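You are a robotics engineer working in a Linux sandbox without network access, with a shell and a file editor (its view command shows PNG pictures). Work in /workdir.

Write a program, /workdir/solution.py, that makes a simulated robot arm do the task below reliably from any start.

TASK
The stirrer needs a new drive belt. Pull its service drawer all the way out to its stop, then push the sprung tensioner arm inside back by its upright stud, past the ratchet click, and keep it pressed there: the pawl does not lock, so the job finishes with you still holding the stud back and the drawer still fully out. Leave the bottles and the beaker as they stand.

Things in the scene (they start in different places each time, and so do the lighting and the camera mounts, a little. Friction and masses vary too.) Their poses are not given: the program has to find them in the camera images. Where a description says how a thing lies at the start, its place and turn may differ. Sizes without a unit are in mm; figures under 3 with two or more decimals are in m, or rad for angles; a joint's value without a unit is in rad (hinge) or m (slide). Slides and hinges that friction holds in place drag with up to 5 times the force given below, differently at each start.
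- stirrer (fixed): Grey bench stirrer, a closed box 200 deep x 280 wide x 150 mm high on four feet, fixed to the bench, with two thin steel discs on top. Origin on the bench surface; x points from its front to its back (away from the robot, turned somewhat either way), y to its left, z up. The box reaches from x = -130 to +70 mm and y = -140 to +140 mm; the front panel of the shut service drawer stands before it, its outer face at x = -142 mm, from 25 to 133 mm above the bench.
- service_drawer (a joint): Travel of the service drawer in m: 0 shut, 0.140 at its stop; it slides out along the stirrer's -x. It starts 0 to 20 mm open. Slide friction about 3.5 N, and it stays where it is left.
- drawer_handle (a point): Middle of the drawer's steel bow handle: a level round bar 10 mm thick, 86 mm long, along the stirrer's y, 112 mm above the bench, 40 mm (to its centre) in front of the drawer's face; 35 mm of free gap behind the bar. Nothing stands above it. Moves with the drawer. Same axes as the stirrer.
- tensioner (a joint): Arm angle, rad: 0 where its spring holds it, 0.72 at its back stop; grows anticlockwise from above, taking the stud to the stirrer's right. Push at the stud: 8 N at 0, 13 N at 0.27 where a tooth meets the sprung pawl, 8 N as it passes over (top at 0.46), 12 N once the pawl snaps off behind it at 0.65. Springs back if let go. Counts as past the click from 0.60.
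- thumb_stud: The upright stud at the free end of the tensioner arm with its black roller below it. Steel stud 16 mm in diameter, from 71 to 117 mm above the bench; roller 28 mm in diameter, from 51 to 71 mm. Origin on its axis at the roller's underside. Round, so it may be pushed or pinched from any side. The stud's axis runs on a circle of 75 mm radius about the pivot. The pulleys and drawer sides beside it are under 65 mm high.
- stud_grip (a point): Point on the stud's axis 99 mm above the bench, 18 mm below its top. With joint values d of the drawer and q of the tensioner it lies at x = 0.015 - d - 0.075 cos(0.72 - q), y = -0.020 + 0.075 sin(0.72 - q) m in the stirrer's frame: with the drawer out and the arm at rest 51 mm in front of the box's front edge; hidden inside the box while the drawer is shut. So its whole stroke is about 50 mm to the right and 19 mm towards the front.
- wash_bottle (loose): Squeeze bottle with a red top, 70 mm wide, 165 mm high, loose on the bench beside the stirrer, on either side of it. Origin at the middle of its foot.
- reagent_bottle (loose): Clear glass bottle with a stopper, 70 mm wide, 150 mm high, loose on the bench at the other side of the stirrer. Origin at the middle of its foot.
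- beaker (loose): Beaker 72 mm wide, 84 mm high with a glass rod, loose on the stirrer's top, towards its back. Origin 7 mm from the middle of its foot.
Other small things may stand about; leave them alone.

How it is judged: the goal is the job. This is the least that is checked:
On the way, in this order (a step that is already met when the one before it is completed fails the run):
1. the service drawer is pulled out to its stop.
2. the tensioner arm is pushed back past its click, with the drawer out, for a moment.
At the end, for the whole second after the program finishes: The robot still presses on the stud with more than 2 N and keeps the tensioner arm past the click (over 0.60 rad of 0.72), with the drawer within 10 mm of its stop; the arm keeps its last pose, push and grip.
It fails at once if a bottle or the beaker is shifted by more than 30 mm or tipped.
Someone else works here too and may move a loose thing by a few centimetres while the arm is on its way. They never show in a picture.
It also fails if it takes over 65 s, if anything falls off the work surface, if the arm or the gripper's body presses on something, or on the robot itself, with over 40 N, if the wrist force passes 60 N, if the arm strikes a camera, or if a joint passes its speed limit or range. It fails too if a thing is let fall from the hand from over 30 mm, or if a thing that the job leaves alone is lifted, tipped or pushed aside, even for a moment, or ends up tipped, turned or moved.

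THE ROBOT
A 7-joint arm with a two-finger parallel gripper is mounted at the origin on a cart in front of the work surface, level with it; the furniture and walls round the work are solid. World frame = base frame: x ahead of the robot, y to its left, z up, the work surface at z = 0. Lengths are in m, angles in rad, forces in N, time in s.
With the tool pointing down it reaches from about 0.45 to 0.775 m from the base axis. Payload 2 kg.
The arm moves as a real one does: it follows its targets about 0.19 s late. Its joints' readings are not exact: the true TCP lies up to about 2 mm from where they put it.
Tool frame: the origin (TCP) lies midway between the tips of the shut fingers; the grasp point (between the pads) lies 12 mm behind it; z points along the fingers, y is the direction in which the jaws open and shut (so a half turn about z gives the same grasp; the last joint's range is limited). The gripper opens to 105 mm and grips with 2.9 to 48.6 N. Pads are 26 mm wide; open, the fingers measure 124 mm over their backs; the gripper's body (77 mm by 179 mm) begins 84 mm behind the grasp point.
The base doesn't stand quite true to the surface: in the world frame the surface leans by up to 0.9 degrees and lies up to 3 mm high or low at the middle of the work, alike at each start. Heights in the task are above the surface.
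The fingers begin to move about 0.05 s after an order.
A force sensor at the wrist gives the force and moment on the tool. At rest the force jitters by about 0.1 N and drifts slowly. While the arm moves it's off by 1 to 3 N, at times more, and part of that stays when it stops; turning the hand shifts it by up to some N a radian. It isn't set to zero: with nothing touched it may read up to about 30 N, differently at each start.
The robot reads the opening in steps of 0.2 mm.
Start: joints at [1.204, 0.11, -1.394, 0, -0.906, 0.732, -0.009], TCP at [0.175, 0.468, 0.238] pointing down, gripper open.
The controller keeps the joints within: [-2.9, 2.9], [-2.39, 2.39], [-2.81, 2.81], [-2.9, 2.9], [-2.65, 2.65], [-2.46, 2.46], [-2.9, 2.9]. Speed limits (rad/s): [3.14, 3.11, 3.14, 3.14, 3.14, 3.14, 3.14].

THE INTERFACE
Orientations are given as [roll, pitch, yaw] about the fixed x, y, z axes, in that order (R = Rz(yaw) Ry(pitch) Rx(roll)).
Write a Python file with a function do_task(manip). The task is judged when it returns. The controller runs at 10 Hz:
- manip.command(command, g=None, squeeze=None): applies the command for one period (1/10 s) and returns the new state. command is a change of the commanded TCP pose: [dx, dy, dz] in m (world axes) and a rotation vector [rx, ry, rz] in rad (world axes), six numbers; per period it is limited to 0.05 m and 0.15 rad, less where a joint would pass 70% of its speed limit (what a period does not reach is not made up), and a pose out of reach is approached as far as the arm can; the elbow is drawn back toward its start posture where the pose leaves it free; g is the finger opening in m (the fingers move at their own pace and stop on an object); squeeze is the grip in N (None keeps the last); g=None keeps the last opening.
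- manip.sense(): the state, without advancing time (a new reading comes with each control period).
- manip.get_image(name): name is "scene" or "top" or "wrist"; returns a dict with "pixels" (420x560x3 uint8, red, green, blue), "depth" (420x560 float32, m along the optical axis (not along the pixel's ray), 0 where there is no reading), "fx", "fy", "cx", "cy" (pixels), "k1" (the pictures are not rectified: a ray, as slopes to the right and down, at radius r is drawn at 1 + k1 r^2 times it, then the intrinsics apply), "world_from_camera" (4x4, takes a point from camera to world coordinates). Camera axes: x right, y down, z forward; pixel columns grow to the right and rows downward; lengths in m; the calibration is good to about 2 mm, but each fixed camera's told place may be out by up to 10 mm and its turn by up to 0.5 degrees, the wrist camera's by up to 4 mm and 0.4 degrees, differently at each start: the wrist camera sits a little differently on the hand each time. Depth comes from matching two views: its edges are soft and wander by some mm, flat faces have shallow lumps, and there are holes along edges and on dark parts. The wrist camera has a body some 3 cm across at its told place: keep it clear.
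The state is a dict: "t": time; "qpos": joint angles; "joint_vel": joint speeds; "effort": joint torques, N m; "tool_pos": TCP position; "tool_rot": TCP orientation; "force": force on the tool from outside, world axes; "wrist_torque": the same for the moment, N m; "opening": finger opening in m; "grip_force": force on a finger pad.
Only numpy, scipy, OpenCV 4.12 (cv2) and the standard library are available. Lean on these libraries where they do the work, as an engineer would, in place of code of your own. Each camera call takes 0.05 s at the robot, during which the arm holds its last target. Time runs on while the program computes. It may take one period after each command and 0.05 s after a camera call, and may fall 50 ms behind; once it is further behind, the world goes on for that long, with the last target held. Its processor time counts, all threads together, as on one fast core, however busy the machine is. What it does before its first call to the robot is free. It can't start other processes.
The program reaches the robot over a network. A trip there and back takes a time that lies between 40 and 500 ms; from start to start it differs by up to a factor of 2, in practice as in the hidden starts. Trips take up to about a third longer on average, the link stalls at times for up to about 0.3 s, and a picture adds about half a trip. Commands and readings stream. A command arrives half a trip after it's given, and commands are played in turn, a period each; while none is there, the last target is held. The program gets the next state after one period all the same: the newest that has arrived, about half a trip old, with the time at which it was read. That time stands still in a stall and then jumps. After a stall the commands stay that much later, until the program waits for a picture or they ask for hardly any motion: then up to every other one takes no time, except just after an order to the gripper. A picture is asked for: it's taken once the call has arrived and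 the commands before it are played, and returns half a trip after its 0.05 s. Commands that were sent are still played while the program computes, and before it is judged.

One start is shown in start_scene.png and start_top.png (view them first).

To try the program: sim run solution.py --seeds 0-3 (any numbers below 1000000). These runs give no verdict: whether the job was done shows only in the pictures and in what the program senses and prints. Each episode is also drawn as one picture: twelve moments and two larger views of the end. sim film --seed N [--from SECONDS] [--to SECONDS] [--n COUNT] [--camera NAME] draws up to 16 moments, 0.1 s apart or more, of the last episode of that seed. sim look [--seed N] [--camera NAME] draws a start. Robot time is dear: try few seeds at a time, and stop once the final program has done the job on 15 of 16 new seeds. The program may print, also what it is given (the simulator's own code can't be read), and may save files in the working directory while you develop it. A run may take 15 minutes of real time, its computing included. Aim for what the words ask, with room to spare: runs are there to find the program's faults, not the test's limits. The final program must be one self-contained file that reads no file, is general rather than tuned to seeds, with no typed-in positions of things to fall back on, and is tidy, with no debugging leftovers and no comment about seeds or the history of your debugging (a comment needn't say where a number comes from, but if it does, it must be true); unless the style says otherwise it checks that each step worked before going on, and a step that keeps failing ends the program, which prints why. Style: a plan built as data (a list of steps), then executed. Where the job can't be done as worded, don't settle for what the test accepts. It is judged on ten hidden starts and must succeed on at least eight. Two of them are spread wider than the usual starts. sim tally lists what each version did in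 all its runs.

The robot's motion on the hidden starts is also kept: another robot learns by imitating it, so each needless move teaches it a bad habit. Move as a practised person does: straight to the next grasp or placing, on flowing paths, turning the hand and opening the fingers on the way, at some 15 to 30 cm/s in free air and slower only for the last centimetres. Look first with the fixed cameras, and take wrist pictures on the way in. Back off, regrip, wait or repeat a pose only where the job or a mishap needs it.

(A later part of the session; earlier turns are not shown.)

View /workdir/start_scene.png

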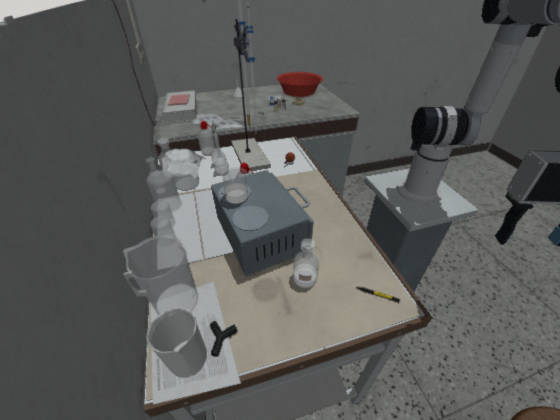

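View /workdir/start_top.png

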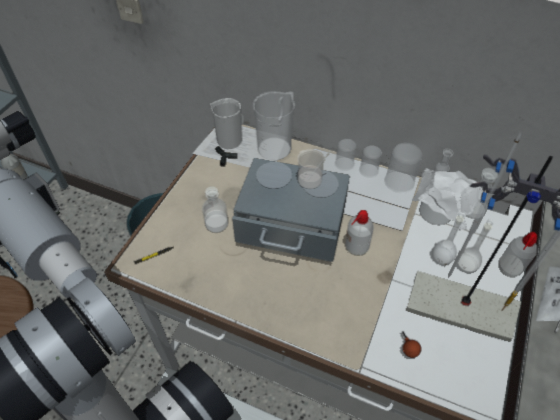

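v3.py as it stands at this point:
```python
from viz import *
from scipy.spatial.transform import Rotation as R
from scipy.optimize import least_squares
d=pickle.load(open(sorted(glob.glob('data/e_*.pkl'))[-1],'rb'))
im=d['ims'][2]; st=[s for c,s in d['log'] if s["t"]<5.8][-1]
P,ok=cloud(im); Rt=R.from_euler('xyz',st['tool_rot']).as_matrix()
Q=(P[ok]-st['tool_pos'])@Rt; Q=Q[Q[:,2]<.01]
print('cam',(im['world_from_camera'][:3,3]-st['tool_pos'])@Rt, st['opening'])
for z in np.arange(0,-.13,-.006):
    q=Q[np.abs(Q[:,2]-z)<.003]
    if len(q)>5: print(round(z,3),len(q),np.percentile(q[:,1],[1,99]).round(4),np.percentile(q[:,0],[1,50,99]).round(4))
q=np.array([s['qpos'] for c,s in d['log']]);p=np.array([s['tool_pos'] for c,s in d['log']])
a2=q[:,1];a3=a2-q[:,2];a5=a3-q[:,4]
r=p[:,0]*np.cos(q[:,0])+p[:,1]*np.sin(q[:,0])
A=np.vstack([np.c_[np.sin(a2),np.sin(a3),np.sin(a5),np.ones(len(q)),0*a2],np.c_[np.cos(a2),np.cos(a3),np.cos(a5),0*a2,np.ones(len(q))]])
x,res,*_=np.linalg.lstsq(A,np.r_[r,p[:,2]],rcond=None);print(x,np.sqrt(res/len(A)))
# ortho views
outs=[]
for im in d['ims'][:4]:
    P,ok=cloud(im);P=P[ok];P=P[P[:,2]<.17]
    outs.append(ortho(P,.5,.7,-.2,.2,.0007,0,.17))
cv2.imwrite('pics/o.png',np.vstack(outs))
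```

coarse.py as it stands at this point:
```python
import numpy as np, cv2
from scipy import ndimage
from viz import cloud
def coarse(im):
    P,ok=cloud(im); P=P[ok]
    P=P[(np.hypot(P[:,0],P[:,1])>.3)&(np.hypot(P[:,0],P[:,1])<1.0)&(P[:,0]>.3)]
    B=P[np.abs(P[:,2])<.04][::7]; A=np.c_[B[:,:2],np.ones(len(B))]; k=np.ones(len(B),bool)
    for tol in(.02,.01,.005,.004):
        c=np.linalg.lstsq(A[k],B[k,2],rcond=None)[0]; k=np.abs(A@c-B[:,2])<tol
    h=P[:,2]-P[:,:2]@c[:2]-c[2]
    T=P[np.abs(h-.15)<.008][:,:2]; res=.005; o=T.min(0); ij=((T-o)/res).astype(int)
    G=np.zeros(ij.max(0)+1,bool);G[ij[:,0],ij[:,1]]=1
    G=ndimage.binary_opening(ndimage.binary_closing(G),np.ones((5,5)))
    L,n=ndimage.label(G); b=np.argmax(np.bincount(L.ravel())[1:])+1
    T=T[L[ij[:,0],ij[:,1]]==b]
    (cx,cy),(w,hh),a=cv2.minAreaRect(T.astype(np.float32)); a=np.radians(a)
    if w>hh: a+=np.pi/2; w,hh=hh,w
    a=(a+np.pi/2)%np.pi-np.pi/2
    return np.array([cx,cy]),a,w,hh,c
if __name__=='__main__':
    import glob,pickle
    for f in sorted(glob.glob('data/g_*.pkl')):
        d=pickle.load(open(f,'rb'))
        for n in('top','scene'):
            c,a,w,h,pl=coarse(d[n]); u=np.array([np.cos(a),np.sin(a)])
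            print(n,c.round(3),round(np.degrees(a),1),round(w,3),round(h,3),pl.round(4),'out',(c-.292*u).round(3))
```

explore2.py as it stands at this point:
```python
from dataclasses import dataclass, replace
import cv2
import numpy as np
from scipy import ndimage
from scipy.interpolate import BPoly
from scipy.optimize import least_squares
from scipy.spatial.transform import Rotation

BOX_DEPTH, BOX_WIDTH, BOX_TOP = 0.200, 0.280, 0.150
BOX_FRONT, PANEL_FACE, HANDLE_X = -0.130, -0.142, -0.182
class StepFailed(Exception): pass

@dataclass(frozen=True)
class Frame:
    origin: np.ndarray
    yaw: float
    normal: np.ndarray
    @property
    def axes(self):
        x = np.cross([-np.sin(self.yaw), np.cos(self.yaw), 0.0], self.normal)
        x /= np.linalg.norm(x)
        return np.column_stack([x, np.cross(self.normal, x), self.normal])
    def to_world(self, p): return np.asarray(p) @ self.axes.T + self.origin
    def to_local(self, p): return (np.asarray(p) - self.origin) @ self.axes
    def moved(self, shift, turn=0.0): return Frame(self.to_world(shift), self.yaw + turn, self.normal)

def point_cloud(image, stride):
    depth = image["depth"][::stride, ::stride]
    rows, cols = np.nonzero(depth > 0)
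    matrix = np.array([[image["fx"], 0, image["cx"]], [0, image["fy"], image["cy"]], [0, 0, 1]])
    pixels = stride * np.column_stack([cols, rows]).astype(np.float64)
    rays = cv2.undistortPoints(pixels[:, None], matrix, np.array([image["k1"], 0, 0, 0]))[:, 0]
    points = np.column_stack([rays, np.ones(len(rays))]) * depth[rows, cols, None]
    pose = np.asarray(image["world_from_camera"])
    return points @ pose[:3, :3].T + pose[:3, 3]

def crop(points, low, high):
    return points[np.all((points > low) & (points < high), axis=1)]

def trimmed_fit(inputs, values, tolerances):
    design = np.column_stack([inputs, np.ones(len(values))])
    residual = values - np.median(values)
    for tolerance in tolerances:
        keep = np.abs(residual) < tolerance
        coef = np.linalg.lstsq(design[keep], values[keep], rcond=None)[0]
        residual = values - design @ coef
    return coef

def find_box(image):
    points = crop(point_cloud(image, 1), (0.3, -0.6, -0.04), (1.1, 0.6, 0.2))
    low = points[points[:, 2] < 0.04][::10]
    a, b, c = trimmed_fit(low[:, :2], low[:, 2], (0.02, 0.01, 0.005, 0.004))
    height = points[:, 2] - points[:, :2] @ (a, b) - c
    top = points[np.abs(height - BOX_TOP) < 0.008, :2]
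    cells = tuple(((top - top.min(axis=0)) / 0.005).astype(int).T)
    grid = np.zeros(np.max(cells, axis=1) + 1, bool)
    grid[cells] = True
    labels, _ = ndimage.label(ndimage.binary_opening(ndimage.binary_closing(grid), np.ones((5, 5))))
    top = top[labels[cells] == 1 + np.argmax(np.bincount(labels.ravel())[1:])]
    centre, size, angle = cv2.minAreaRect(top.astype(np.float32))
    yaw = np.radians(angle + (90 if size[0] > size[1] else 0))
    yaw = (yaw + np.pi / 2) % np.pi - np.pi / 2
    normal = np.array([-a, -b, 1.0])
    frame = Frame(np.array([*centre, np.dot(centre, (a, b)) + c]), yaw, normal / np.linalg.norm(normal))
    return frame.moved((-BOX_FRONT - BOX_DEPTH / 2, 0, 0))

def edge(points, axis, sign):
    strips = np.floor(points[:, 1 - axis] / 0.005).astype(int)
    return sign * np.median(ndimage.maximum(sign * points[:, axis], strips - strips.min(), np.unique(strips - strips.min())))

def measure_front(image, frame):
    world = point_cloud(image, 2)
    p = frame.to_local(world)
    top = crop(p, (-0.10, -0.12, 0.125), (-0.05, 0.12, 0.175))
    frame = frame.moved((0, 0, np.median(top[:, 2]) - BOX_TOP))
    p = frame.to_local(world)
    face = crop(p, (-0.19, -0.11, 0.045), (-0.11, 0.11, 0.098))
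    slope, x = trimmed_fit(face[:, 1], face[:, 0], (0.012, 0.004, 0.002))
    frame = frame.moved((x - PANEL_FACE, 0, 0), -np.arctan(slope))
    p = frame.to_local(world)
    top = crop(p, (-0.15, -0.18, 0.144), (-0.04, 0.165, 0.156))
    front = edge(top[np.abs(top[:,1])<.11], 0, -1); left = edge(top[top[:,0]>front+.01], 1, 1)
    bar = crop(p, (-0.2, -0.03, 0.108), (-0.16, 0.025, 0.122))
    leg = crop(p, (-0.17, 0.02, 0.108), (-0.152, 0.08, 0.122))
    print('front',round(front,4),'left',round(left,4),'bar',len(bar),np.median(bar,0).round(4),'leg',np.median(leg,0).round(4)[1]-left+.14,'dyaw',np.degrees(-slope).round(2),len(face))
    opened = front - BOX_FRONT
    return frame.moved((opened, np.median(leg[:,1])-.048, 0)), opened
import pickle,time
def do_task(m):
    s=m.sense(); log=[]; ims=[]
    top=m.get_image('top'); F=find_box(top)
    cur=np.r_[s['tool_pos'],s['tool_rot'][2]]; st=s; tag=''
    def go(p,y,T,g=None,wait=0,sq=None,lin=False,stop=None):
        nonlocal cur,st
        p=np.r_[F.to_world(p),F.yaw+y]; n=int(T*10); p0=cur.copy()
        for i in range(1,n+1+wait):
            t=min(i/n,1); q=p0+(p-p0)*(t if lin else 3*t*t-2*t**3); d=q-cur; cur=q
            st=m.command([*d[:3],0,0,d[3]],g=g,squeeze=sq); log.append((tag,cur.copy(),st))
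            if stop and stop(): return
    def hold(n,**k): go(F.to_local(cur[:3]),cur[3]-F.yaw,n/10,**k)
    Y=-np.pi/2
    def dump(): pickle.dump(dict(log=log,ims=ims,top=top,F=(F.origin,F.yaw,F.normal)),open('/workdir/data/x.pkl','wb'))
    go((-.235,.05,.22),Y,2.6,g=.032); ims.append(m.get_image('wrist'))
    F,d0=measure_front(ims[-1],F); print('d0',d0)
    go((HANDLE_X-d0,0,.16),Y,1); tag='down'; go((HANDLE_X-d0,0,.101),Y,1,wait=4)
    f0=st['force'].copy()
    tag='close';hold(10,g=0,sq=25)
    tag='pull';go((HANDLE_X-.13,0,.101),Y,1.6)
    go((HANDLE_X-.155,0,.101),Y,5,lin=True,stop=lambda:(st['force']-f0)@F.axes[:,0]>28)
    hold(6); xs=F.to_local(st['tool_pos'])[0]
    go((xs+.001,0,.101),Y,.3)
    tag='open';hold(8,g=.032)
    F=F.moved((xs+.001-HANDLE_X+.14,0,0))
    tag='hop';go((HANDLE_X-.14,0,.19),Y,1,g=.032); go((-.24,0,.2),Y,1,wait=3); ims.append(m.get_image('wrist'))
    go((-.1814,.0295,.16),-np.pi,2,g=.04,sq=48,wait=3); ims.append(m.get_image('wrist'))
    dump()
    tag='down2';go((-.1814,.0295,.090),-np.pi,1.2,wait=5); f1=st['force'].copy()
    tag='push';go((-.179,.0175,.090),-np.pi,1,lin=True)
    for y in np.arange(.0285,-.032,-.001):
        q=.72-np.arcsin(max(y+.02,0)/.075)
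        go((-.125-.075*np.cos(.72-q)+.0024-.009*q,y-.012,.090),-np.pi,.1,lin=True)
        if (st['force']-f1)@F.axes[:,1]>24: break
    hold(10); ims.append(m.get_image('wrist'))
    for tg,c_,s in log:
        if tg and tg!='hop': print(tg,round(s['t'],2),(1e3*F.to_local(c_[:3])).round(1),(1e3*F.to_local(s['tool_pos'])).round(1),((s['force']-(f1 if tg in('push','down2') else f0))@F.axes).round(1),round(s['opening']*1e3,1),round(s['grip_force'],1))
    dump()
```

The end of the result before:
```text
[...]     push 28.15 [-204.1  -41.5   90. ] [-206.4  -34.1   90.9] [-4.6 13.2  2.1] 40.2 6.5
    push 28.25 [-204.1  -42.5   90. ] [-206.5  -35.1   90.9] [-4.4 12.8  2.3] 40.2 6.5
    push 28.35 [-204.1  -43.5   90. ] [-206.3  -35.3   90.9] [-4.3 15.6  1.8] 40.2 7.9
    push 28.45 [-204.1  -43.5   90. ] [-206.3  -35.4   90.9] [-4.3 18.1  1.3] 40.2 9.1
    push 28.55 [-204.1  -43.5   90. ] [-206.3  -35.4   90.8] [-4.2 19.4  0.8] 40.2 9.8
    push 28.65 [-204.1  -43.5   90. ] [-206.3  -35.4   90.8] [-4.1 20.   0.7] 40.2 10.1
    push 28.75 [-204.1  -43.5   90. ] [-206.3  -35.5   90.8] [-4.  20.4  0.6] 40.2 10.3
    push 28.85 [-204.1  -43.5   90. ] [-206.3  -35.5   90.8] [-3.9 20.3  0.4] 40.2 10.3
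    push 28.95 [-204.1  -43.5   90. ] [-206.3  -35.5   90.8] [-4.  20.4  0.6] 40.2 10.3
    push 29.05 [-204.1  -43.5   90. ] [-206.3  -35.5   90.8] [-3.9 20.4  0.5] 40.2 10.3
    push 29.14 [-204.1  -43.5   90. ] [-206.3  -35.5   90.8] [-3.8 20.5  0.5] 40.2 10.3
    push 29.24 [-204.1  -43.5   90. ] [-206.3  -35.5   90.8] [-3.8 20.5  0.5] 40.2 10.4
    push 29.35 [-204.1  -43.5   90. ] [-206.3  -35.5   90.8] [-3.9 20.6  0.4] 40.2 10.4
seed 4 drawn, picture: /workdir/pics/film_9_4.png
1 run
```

```bash
cd /workdir; cat > solution.py <<'E'
"""Pull the stirrer's service drawer out to its stop, then hold the tensioner back.

A fixed camera finds the stirrer and one wrist picture, taken on the way in, finds
the handle. Both end stops are found by feel. The job is the list PLAN at the end.

Lengths are in m, angles in rad, forces in N. Positions in this file are in the
stirrer's frame (x to its back, y to its left, z above the bench) unless said otherwise.
"""
from collections import deque
from dataclasses import dataclass
from typing import Callable

import cv2
import numpy as np
from scipy import ndimage
from scipy.spatial.transform import Rotation

# The stirrer, with the drawer shut.
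BOX_DEPTH, BOX_WIDTH, BOX_TOP, BOX_FRONT = 0.200, 0.280, 0.150, -0.130
PANEL_FACE = -0.142
HANDLE_X, HANDLE_LEG_Y, HANDLE_BAR = -0.182, 0.048, 0.010
DRAWER_TRAVEL = 0.140
PIVOT_X, PIVOT_Y, TENSIONER_LENGTH, TENSIONER_TRAVEL = 0.015, -0.020, 0.075, 0.72
STUD_RADIUS, STUD_TOP = 0.008, 0.117

# The hand: its yaw relative to the stirrer, its opening and the height of its tips.
HANDLE_TURN, HANDLE_OPENING, HANDLE_HEIGHT = -np.pi / 2, 0.032, 0.101
STUD_TURN, STUD_OPENING, STUD_HEIGHT = -np.pi, 0.044, 0.090
CLEAR_HEIGHT = 0.168
HANDLE_SQUEEZE, FULL_SQUEEZE = 20.0, 48.0
HANDLE_VIEW = np.array([-0.235, 0.050, 0.220])
STUD_VIEW = np.array([-0.210, 0.030, CLEAR_HEIGHT])

PERIOD = 0.1
TURN_SPEED = 1.35
FREE_FORCE, WORK_FORCE = 18.0, 45.0  # most force allowed in free air and in contact
STUD_FORCE = 17.0  # more than spring and pawl can give, so only the back stop bears it
STOP_TOLERANCE = 0.010
ATTEMPTS = 3


class StepFailed(Exception):
    """A step did not have the effect it should have had."""


def require(condition, complaint):
    if not condition:
        raise StepFailed(complaint)


# ---------------------------------------------------------------- geometry

@dataclass(frozen=True)
class Frame:
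    """A frame standing on the bench: origin, yaw and the bench's normal, in the world."""
    origin: np.ndarray
    yaw: float
    normal: np.ndarray

    @property
    def axes(self):
        x = np.cross([-np.sin(self.yaw), np.cos(self.yaw), 0.0], self.normal)
        x /= np.linalg.norm(x)
        return np.column_stack([x, np.cross(self.normal, x), self.normal])

    def to_world(self, points):
        return np.asarray(points) @ self.axes.T + self.origin

    def to_local(self, points):
        return (np.asarray(points) - self.origin) @ self.axes

    def moved(self, x=0.0, y=0.0, z=0.0, turn=0.0):
        return Frame(self.to_world((x, y, z)), self.yaw + turn, self.normal)


def stud_axis(angle):
    """The stud's x and y at a tensioner angle, with the drawer out."""
    left = TENSIONER_TRAVEL - angle
    return np.array([PIVOT_X - DRAWER_TRAVEL - TENSIONER_LENGTH * np.cos(left),
                     PIVOT_Y + TENSIONER_LENGTH * np.sin(left)])


def pushing_point(angle):
    """Where the TCP is when the left pad's inner face holds the stud at an angle.

    The pad drifts to the front a little faster than the stud rolls across it,
    so that its friction draws the drawer against its stop.
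    """
    drift = 0.004 - 0.010 * angle / TENSIONER_TRAVEL
    return np.array([*(stud_axis(angle) + (drift, STUD_RADIUS - STUD_OPENING / 2)), STUD_HEIGHT])


# ---------------------------------------------------------------- seeing

def point_cloud(image, stride):
    """The world points of every stride-th pixel that has a depth."""
    depth = image["depth"][::stride, ::stride]
    rows, cols = np.nonzero(depth > 0)
    require(len(rows) > 0, "the picture has no depth")
    matrix = np.array([[image["fx"], 0, image["cx"]], [0, image["fy"], image["cy"]], [0, 0, 1]])
    pixels = stride * np.column_stack([cols, rows]).astype(float)
    rays = cv2.undistortPoints(pixels[:, None], matrix, np.array([image["k1"], 0, 0, 0]))[:, 0]
    points = np.column_stack([rays, np.ones(len(rays))]) * depth[rows, cols, None]
    pose = np.asarray(image["world_from_camera"])
    return points @ pose[:3, :3].T + pose[:3, 3]


def crop(points, low, high, what, least=15):
    inside = points[np.all((points > low) & (points < high), axis=1)]
    require(len(inside) >= least, f"{what} is not to be seen")
    return inside


def trimmed_fit(inputs, values, tolerances):
    """Linear fit that starts at the commonest value and sheds outliers at each tolerance."""
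    design = np.column_stack([inputs, np.ones(len(values))])
    counts, edges = np.histogram(values, bins=12)
    residual = values - edges[np.argmax(counts):][:2].mean()
    for tolerance in tolerances:
        keep = np.abs(residual) < tolerance
        coefficients = np.linalg.lstsq(design[keep], values[keep], rcond=None)[0]
        residual = values - design @ coefficients
    return coefficients


def largest_patch(points, cell=0.005):
    """The points (x, y) that make up the largest solid area."""
    cells = tuple(((points - points.min(axis=0)) / cell).astype(int).T)
    grid = np.zeros(np.max(cells, axis=1) + 1, bool)
    grid[cells] = True
    solid = ndimage.binary_opening(ndimage.binary_closing(grid), np.ones((5, 5)))
    labels, count = ndimage.label(solid)
    require(count > 0, "no flat top at the stirrer's height")
    return points[labels[cells] == 1 + np.argmax(np.bincount(labels.ravel())[1:])]


def see_stirrer(image):
    """The stirrer's frame, roughly, from its flat top in a fixed camera's picture."""
    points = crop(point_cloud(image, 1), (0.3, -0.6, -0.04), (1.1, 0.6, 0.2), "the work area")
    bench = crop(points[::10], -np.inf, (np.inf, np.inf, 0.04), "the bench")
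    *slope, level = trimmed_fit(bench[:, :2], bench[:, 2], (0.02, 0.01, 0.005, 0.004))
    height = points[:, 2] - points[:, :2] @ slope - level
    top = points[np.abs(height - BOX_TOP) < 0.008, :2]
    require(len(top) > 500, "nothing stands at the stirrer's height")
    centre, size, angle = cv2.minAreaRect(largest_patch(top).astype(np.float32))
    require(np.allclose(sorted(size), (BOX_DEPTH, BOX_WIDTH), atol=0.03),
            f"the flat top measures {np.round(size, 3)} m, unlike the stirrer's")
    yaw = np.radians(angle + (90 if size[0] > size[1] else 0))
    yaw = (yaw + np.pi / 2) % np.pi - np.pi / 2
    normal = np.array([-slope[0], -slope[1], 1.0])
    middle = Frame(np.array([*centre, np.dot(centre, slope) + level]), yaw,
                   normal / np.linalg.norm(normal))
    return middle.moved(x=-BOX_FRONT - BOX_DEPTH / 2)


def see_drawer(cloud, guess):
    """The frame that slides with the drawer, from the bench, the panel and the handle."""
    bench = crop(guess.to_local(cloud), (-0.30, -0.10, -0.03), (-0.19, 0.15, 0.03), "the bench")
    frame = guess.moved(z=np.median(bench[:, 2]))
    face = crop(frame.to_local(cloud), (-0.200, -0.11, 0.055), (-0.110, 0.11, 0.100),
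                "the drawer's panel", least=150)
    slope, x = trimmed_fit(face[:, 1], face[:, 0], (0.010, 0.004, 0.002))
    require(abs(slope) < 0.1, "the panel is not in line with the box")
    frame = frame.moved(x=x - PANEL_FACE, turn=-np.arctan(slope))
    leg = crop(frame.to_local(cloud), (-0.170, 0.005, 0.108), (-0.152, 0.095, 0.124),
               "the handle's left leg")
    return frame.moved(y=np.median(leg[:, 1]) - HANDLE_LEG_Y)


def see_travel(cloud, drawer):
    """How far the drawer is open, from the front edge of the box's top."""
    top = crop(drawer.to_local(cloud), (-0.150, -0.03, BOX_TOP - 0.006),
               (-0.040, 0.11, BOX_TOP + 0.008), "the box's top", least=150)
    strips = ((top[:, 1] - top[:, 1].min()) / 0.005).astype(int)
    return np.median(ndimage.minimum(top[:, 0], strips, np.unique(strips))) - BOX_FRONT


# ---------------------------------------------------------------- moving

class Arm:
    """Streams world poses (x, y, z, yaw), hand down; a short filter blends the legs of a path."""
    BLEND = np.array([1, 2, 3, 2, 1]) / 9

    def __init__(self, manip):
        self.manip = manip
        self.readings = [manip.sense()]
        self.target = np.append(self.position, self.state["tool_rot"][2])
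        self.sent = self.target
        self.recent = deque([self.target] * len(self.BLEND), maxlen=len(self.BLEND))
        self.order = {}
        self.tare()

    @property
    def state(self):
        return self.readings[-1]

    @property
    def position(self):
        return np.asarray(self.state["tool_pos"])

    @property
    def force(self):
        return self.state["force"] - self.force_zero

    @property
    def still(self):
        """Whether the TCP has stood for the last few readings."""
        return np.ptp([r["tool_pos"] for r in self.readings[-3:]], axis=0).max() < 0.0005

    def tare(self):
        self.force_zero = np.median([r["force"] for r in self.readings[-3:]], axis=0)

    def grip(self, opening, squeeze=None):
        """Order the fingers with the next command."""
        self.order = {"g": opening, "squeeze": squeeze}

    def step(self, target, limit=np.inf):
        """Run one period towards a target; say whether a new reading came."""
        self.target = target
        self.recent.append(target)
        pose = self.BLEND @ np.array(self.recent)
        change, self.sent = pose - self.sent, pose
        turn = Rotation.from_euler("z", change[3]).as_rotvec()
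        state = self.manip.command([*change[:3], *turn], **self.order)
        self.order = {}
        fresh = state["t"] > self.state["t"]
        if fresh:
            self.readings.append(state)
        push = np.linalg.norm(self.force)
        require(push < limit, f"the hand met a force of {push:.0f} N")
        return fresh

    def move(self, position, yaw, speed, limit):
        """One straight leg; it flows into whatever is sent next."""
        start, goal = self.target, np.append(position, yaw)
        duration = max(np.linalg.norm(goal[:3] - start[:3]) / speed,
                       abs(yaw - start[3]) / TURN_SPEED)
        for pose in np.linspace(start, goal, max(1, int(np.ceil(duration / PERIOD))) + 1)[1:]:
            self.step(pose, limit)

    def finish(self, limit):
        """Send the rest of the blended path."""
        for _ in range(len(self.BLEND) - 1):
            self.step(self.target, limit)

    def wait_for(self, condition, complaint, timeout=2.5):
        for _ in range(round(timeout / PERIOD)):
            if condition():
                return
            self.step(self.target, WORK_FORCE)
        raise StepFailed(complaint)

    def press(self, direction, force, lead, timeout=6.0):
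        """Creep on until the hand stands against something that bears a force.

        The arm gives like a spring. Keeping the target within about `lead` of the
        last known position bounds the push, however late the readings come.
        """
        fresh = True
        for _ in range(round(timeout / PERIOD)):
            loaded = -self.force @ direction >= force
            if loaded and self.still:
                return
            room = lead - (self.target[:3] - self.position) @ direction
            advance = np.clip(room, 0.0002, 0.002) if fresh and not loaded else 0.0
            fresh = self.step(self.target + np.append(advance * direction, 0.0), WORK_FORCE)
        raise StepFailed("no stop was felt")

    def relax(self):
        """Drop the rest of the path and take the target back to where the hand is."""
        self.recent.extend([self.sent] * len(self.BLEND))
        self.target = np.append(self.position, self.sent[3])
        self.finish(np.inf)


# ---------------------------------------------------------------- the steps

class Job:
    """What is known so far, and moves in the stirrer's frame."""

    def __init__(self, manip):
        self.manip = manip
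        self.arm = Arm(manip)
        self.cameras = deque(["top", "scene"])
        self.stirrer = None
        self.travel = 0.0

    @property
    def hand(self):
        return self.stirrer.to_local(self.arm.position)

    def handle(self, height):
        return np.array([HANDLE_X - self.travel, 0.0, height])

    def move(self, position, turn, speed, limit=FREE_FORCE):
        self.arm.move(self.stirrer.to_world(position), self.stirrer.yaw + turn, speed, limit)

    def wrist_cloud(self):
        self.arm.finish(FREE_FORCE)
        return point_cloud(self.manip.get_image("wrist"), 2)


def find_stirrer(job):
    job.stirrer = see_stirrer(job.manip.get_image(job.cameras[0]))
    return f"at {job.stirrer.origin[:2].round(3)}, turned {np.degrees(job.stirrer.yaw):.0f} deg"


def look_at_handle(job):
    job.arm.grip(HANDLE_OPENING)
    job.move(HANDLE_VIEW - (job.travel, 0, 0), HANDLE_TURN, 0.28)
    cloud = job.wrist_cloud()
    drawer = see_drawer(cloud, job.stirrer.moved(x=-job.travel))
    if job.travel < 0.03:  # further out, the box is beyond the edge of the picture
        job.travel = see_travel(cloud, drawer)
    job.stirrer = drawer.moved(x=job.travel)
    return f"drawer {1000 * job.travel:.0f} mm open"


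def holds_handle(arm):
    return (abs(arm.state["opening"] - HANDLE_BAR) < 0.003
            and arm.state["grip_force"] > HANDLE_SQUEEZE / 4)


def grasp_handle(job):
    arm = job.arm
    job.move(job.handle(CLEAR_HEIGHT), HANDLE_TURN, 0.20)
    arm.tare()
    job.move(job.handle(0.125), HANDLE_TURN, 0.15)
    job.move(job.handle(HANDLE_HEIGHT), HANDLE_TURN, 0.08)
    arm.finish(FREE_FORCE)
    arm.grip(0.0, HANDLE_SQUEEZE)
    arm.wait_for(lambda: holds_handle(arm), "the bar is not between the fingers")
    return f"fingers {1000 * arm.state['opening']:.1f} mm apart"


def pull_drawer(job):
    arm, out = job.arm, -job.stirrer.axes[:, 0]
    stop = np.array([HANDLE_X - DRAWER_TRAVEL, 0.0, HANDLE_HEIGHT])
    first = len(arm.readings)
    job.move(stop + (0.012, 0, 0), HANDLE_TURN, 0.15, WORK_FORCE)
    job.move(stop - (0.010, 0, 0), HANDLE_TURN, 0.06, WORK_FORCE)  # the arm gives under load
    drag = np.median([(arm.force_zero - r["force"]) @ out for r in arm.readings[first - 1:][-5:]])
    arm.press(out, drag + 7.0, lead=0.017)
    require(holds_handle(arm), "the handle slipped from the fingers")
    short = job.hand[0] - stop[0]
    require(abs(short) < STOP_TOLERANCE, f"the drawer stands {1000 * short:.0f} mm before its stop")
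    job.stirrer, job.travel = job.stirrer.moved(x=short), DRAWER_TRAVEL
    return (f"stop felt {1000 * short:+.1f} mm from where it was expected, "
            f"drag {drag:.0f} N, pull {-arm.force @ out:.0f} N")


def cross_to_stud(job):
    """Let go and hop over the panel, turning the jaws in line with the push."""
    arm = job.arm
    arm.grip(HANDLE_OPENING, FULL_SQUEEZE)
    job.move(job.handle(HANDLE_HEIGHT + 0.004), HANDLE_TURN, 0.06, WORK_FORCE)
    job.move(job.handle(0.150), HANDLE_TURN, 0.16, WORK_FORCE)
    job.move(job.handle(CLEAR_HEIGHT) + (0.020, 0.004, 0), HANDLE_TURN - 0.26, 0.18, WORK_FORCE)
    arm.grip(STUD_OPENING)
    job.move((-0.195, 0.027, CLEAR_HEIGHT), STUD_TURN + 0.26, 0.18, WORK_FORCE)
    require(arm.state["opening"] > HANDLE_OPENING - 0.003, "the fingers did not open")
    return "hand over the open drawer"


def push_stud(job):
    """Lower the open jaws round the stud and sweep it along its arc to the back stop."""
    arm, right = job.arm, -job.stirrer.axes[:, 1]
    x, y = pushing_point(0.0)[0], stud_axis(0.0)[1]
    job.move((x, y, 0.148), STUD_TURN, 0.16)
    job.move((x, y, 0.120), STUD_TURN, 0.14)
    job.move((x, y, STUD_HEIGHT), STUD_TURN, 0.08)
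    job.move(pushing_point(0.0), STUD_TURN, 0.05)
    arm.tare()
    for angle in np.linspace(0.0, TENSIONER_TRAVEL, 11)[1:]:
        job.move(pushing_point(angle), STUD_TURN, 0.07, WORK_FORCE)
    stop = pushing_point(TENSIONER_TRAVEL)
    job.move(stop - (0, 0.006, 0), STUD_TURN, 0.03, WORK_FORCE)  # the arm gives under load
    arm.press(right, STUD_FORCE, lead=0.010)
    short = job.hand[1] - stop[1]
    require(abs(short) < STOP_TOLERANCE, f"the stud stands {1000 * short:.0f} mm before its stop")
    return f"back stop felt {1000 * short:+.1f} mm from where it was expected"


def hold_stud(job):
    arm, right = job.arm, -job.stirrer.axes[:, 1]
    arm.finish(WORK_FORCE)
    arm.wait_for(lambda: arm.still and -arm.force @ right > STUD_FORCE - 2.0,
                 "the stud is not held against its stop")
    return f"pressing with {-arm.force @ right:.0f} N"


# ---------------------------------------------------------------- after a mishap

def change_camera(job):
    job.cameras.rotate()


def note_travel(job):
    job.travel = float(np.clip(HANDLE_X - job.hand[0], 0.0, DRAWER_TRAVEL))


def leave_handle(job):
    job.arm.grip(HANDLE_OPENING)
    job.arm.relax()
    job.move((*job.hand[:2], CLEAR_HEIGHT), HANDLE_TURN, 0.10, WORK_FORCE)


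def leave_stud(job):
    """Let the tensioner back gently if it is pushed, then rise."""
    job.arm.relax()
    if job.hand[2] < STUD_TOP - 0.010:
        job.move((*stud_axis(0.0), job.hand[2]), STUD_TURN, 0.06, WORK_FORCE)
    job.move((*stud_axis(0.0), CLEAR_HEIGHT), STUD_TURN, 0.10, WORK_FORCE)


def look_at_stud(job):
    job.move(STUD_VIEW, STUD_TURN, 0.15, WORK_FORCE)
    expected = np.array([*stud_axis(0.0), STUD_TOP])
    top = crop(job.stirrer.to_local(job.wrist_cloud()) - expected,
               (-0.035, -0.045, -0.006), (0.035, 0.045, 0.008), "the stud")
    x, y, _ = np.median(top, axis=0)
    require(abs(x) < STOP_TOLERANCE, "the drawer is no longer at its stop")
    job.stirrer = job.stirrer.moved(y=y)


# ---------------------------------------------------------------- the plan

@dataclass(frozen=True)
class Step:
    name: str
    action: Callable  # checks its own effect and raises StepFailed if it is not there
    recovery: tuple = ()  # done before the action is tried again


PLAN = [
    Step("find the stirrer", find_stirrer, (change_camera,)),
    Step("look at the handle", look_at_handle),
    Step("grasp the handle", grasp_handle, (leave_handle, look_at_handle)),
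    Step("pull the drawer out", pull_drawer,
         (note_travel, leave_handle, look_at_handle, grasp_handle)),
    Step("cross to the stud", cross_to_stud),
    Step("push the stud back", push_stud, (leave_stud, look_at_stud)),
    Step("hold the stud", hold_stud, (leave_stud, look_at_stud, push_stud)),
]


def execute(step, job):
    """Try a step a few times; say whether it worked."""
    for attempt in range(ATTEMPTS):
        try:
            for remedy in step.recovery if attempt else ():
                remedy(job)
            outcome = step.action(job)
        except StepFailed as failure:
            print(f"{job.arm.state['t']:5.1f} s  {step.name} failed: {failure}")
        else:
            print(f"{job.arm.state['t']:5.1f} s  {step.name}: {outcome}")
            return True
    return False


def do_task(manip):
    job = Job(manip)
    for step in PLAN:
        if not execute(step, job):
            job.arm.relax()
            print(f"Giving up: could not {step.name} in {ATTEMPTS} attempts.")
            return
    print("Done: the drawer is out and the tensioner is held at its back stop.")
E
python3 - <<'E'
s=open('/workdir/solution.py').read()
s=s.replace("from scipy.spatial.transform import Rotation\n","")
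s=s.replace("""        turn = Rotation.from_euler("z", change[3]).as_rotvec()
        state = self.manip.command([*change[:3], *turn], **self.order)""","""        state = self.manip.command([*change[:3], 0.0, 0.0, change[3]], **self.order)""")
open('/workdir/solution.py','w').write(s)
E
cat > tail.txt <<'E'

import pickle as _p, time as _t
_do=do_task; _J=Job; _job=[]
class Job(_J):
    def __init__(s,m): _job.append(s); super().__init__(m)
class _M:
    def __init__(s,m): s.m=m; s.log=[]; s.ims=[]
    def sense(s): return s.m.sense()
    def command(s,c,**k):
        st=s.m.command(c,**k); s.log.append((_job[0].arm.sent.copy(),st)); return st
    def get_image(s,n):
        im=s.m.get_image(n); s.ims.append(im); return im
def do_task(m):
    w=_M(m); name='/workdir/data/r_%d.pkl'%(_t.time()*1e6); print(name)
    try:
        _do(w); j=_job[0]
        for _ in range(12): j.arm.step(j.arm.target)
        print('after 1.2 s', (j.arm.force@j.stirrer.axes).round(1), (1e3*j.hand).round(1))
        w.get_image('top'); w.get_image('wrist')
    finally:
        j=_job[0]; F=j.stirrer
        _p.dump(dict(log=w.log,ims=w.ims,F=(F.origin,F.yaw,F.normal),zero=j.arm.force_zero),open(name,'wb'))
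E
cat > show.py <<'E'
import sys,pickle,numpy as np
from solution import *
np.set_printoptions(suppress=True,linewidth=200)
d=pickle.load(open(sys.argv[1],'rb'));F=Frame(*d['F'])
for c,s in d['log'][int(sys.argv[2]) if len(sys.argv)>2 else 0:]:
    print('%.2f'%s['t'],(1e3*F.to_local(c[:3])).round(1),(1e3*F.to_local(s['tool_pos'])).round(1),'%.2f %.2f'%(c[3]-F.yaw,(s['tool_rot'][2]-F.yaw-1)%(-2*np.pi)+1),((s['force']-d['zero'])@F.axes).round(1),round(s['opening']*1e3,1))
E
python3 - <<'E'
import pickle,glob,time,numpy as np
from solution import *
for f in sorted(glob.glob('data/g_*.pkl')):
    d=pickle.load(open(f,'rb'))
    for n in('top','scene'):
        t=time.time();F=see_stirrer(d[n]);print(n,F.origin.round(3),round(np.degrees(F.yaw),1),round(time.time()-t,3))
d=pickle.load(open('data/x.pkl','rb'));F=see_stirrer(d['top']);c=point_cloud(d['ims'][0],2);D=see_drawer(c,F);print(see_travel(c,D),D.origin,D.yaw,d['F'])
E
cat solution.py tail.txt > dev.py; sim run dev.py --seeds 4-5
```

```text
top [ 0.747 -0.031  0.   ] 2.8 0.062
scene [ 0.751 -0.014  0.002] 3.3 0.028
top [0.727 0.007 0.009] 5.9 0.028
scene [ 0.717  0.016 -0.013] 6.8 0.027
top [0.69  0.039 0.002] -6.0 0.027
scene [0.68  0.044 0.002] -7.6 0.029
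top [0.667 0.114 0.001] -8.3 0.028
scene [ 0.682  0.106 -0.009] -10.0 0.027
top [ 0.672  0.13  -0.003] 15.8 0.027
scene [0.676 0.135 0.003] 14.4 0.028
top [ 0.688  0.012 -0.01 ] -12.9 0.028
scene [0.694 0.021 0.007] -11.4 0.026
0.019354863256620725 [ 0.67606845  0.0293495  -0.00409516] -0.2039805103552889 (array([ 0.69611066,  0.02525249, -0.00414236]), np.float64(-0.20426111469833713), array([ 0.00309819, -0.00603297,  0.999977  ]))
seed 4: ran (15.06 s)
  peaks (forces smoothed over 0.04 s; joint_speed as a share of its limit): {'wrist_N': 25.83, 'joint_speed': 0.4}
  printed:
    /workdir/data/r_1799214050767346.pkl
      0.0 s  find the stirrer: at [0.688 0.012], turned -13 deg
      2.2 s  look at the handle: drawer 19 mm open
      4.2 s  grasp the handle: fingers 9.7 mm apart
      6.7 s  pull the drawer out: stop felt -0.1 mm from where it was expected, drag 6 N, pull 16 N
      8.2 s  cross to the stud: hand over the open drawer
     11.8 s  push the stud back: back stop felt -2.7 mm from where it was expected
     12.2 s  hold the stud: pressing with 24 N
    Done: the drawer is out and the tensioner is held at its back stop.
    after 1.2 s [-1.8 24.7 -8.3] [-206.1  -36.9   89.2]
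seed 5: ran (14.82 s)
  peaks (forces smoothed over 0.04 s; joint_speed as a share of its limit): {'wrist_N': 32.71, 'joint_speed': 0.45}
  printed:
    /workdir/data/r_1799214050739872.pkl
      0.0 s  find the stirrer: at [0.672 0.13 ], turned 16 deg
      2.1 s  look at the handle: drawer 11 mm open
      4.1 s  grasp the handle: fingers 9.7 mm apart
      6.4 s  pull the drawer out: stop felt -0.8 mm from where it was expected, drag 7 N, pull 16 N
      8.0 s  cross to the stud: hand over the open drawer
     11.5 s  push the stud back: back stop felt -5.8 mm from where it was expected
     11.9 s  hold the stud: pressing with 29 N
    Done: the drawer is out and the tensioner is held at its back stop.
    after 1.2 s [  6.8  29.8 -11. ] [-207.8  -40.    88.1]
seed 4 drawn, picture: /workdir/pics/film_11_4.png
seed 5 drawn, picture: /workdir/pics/film_11_5.png
2 run
```

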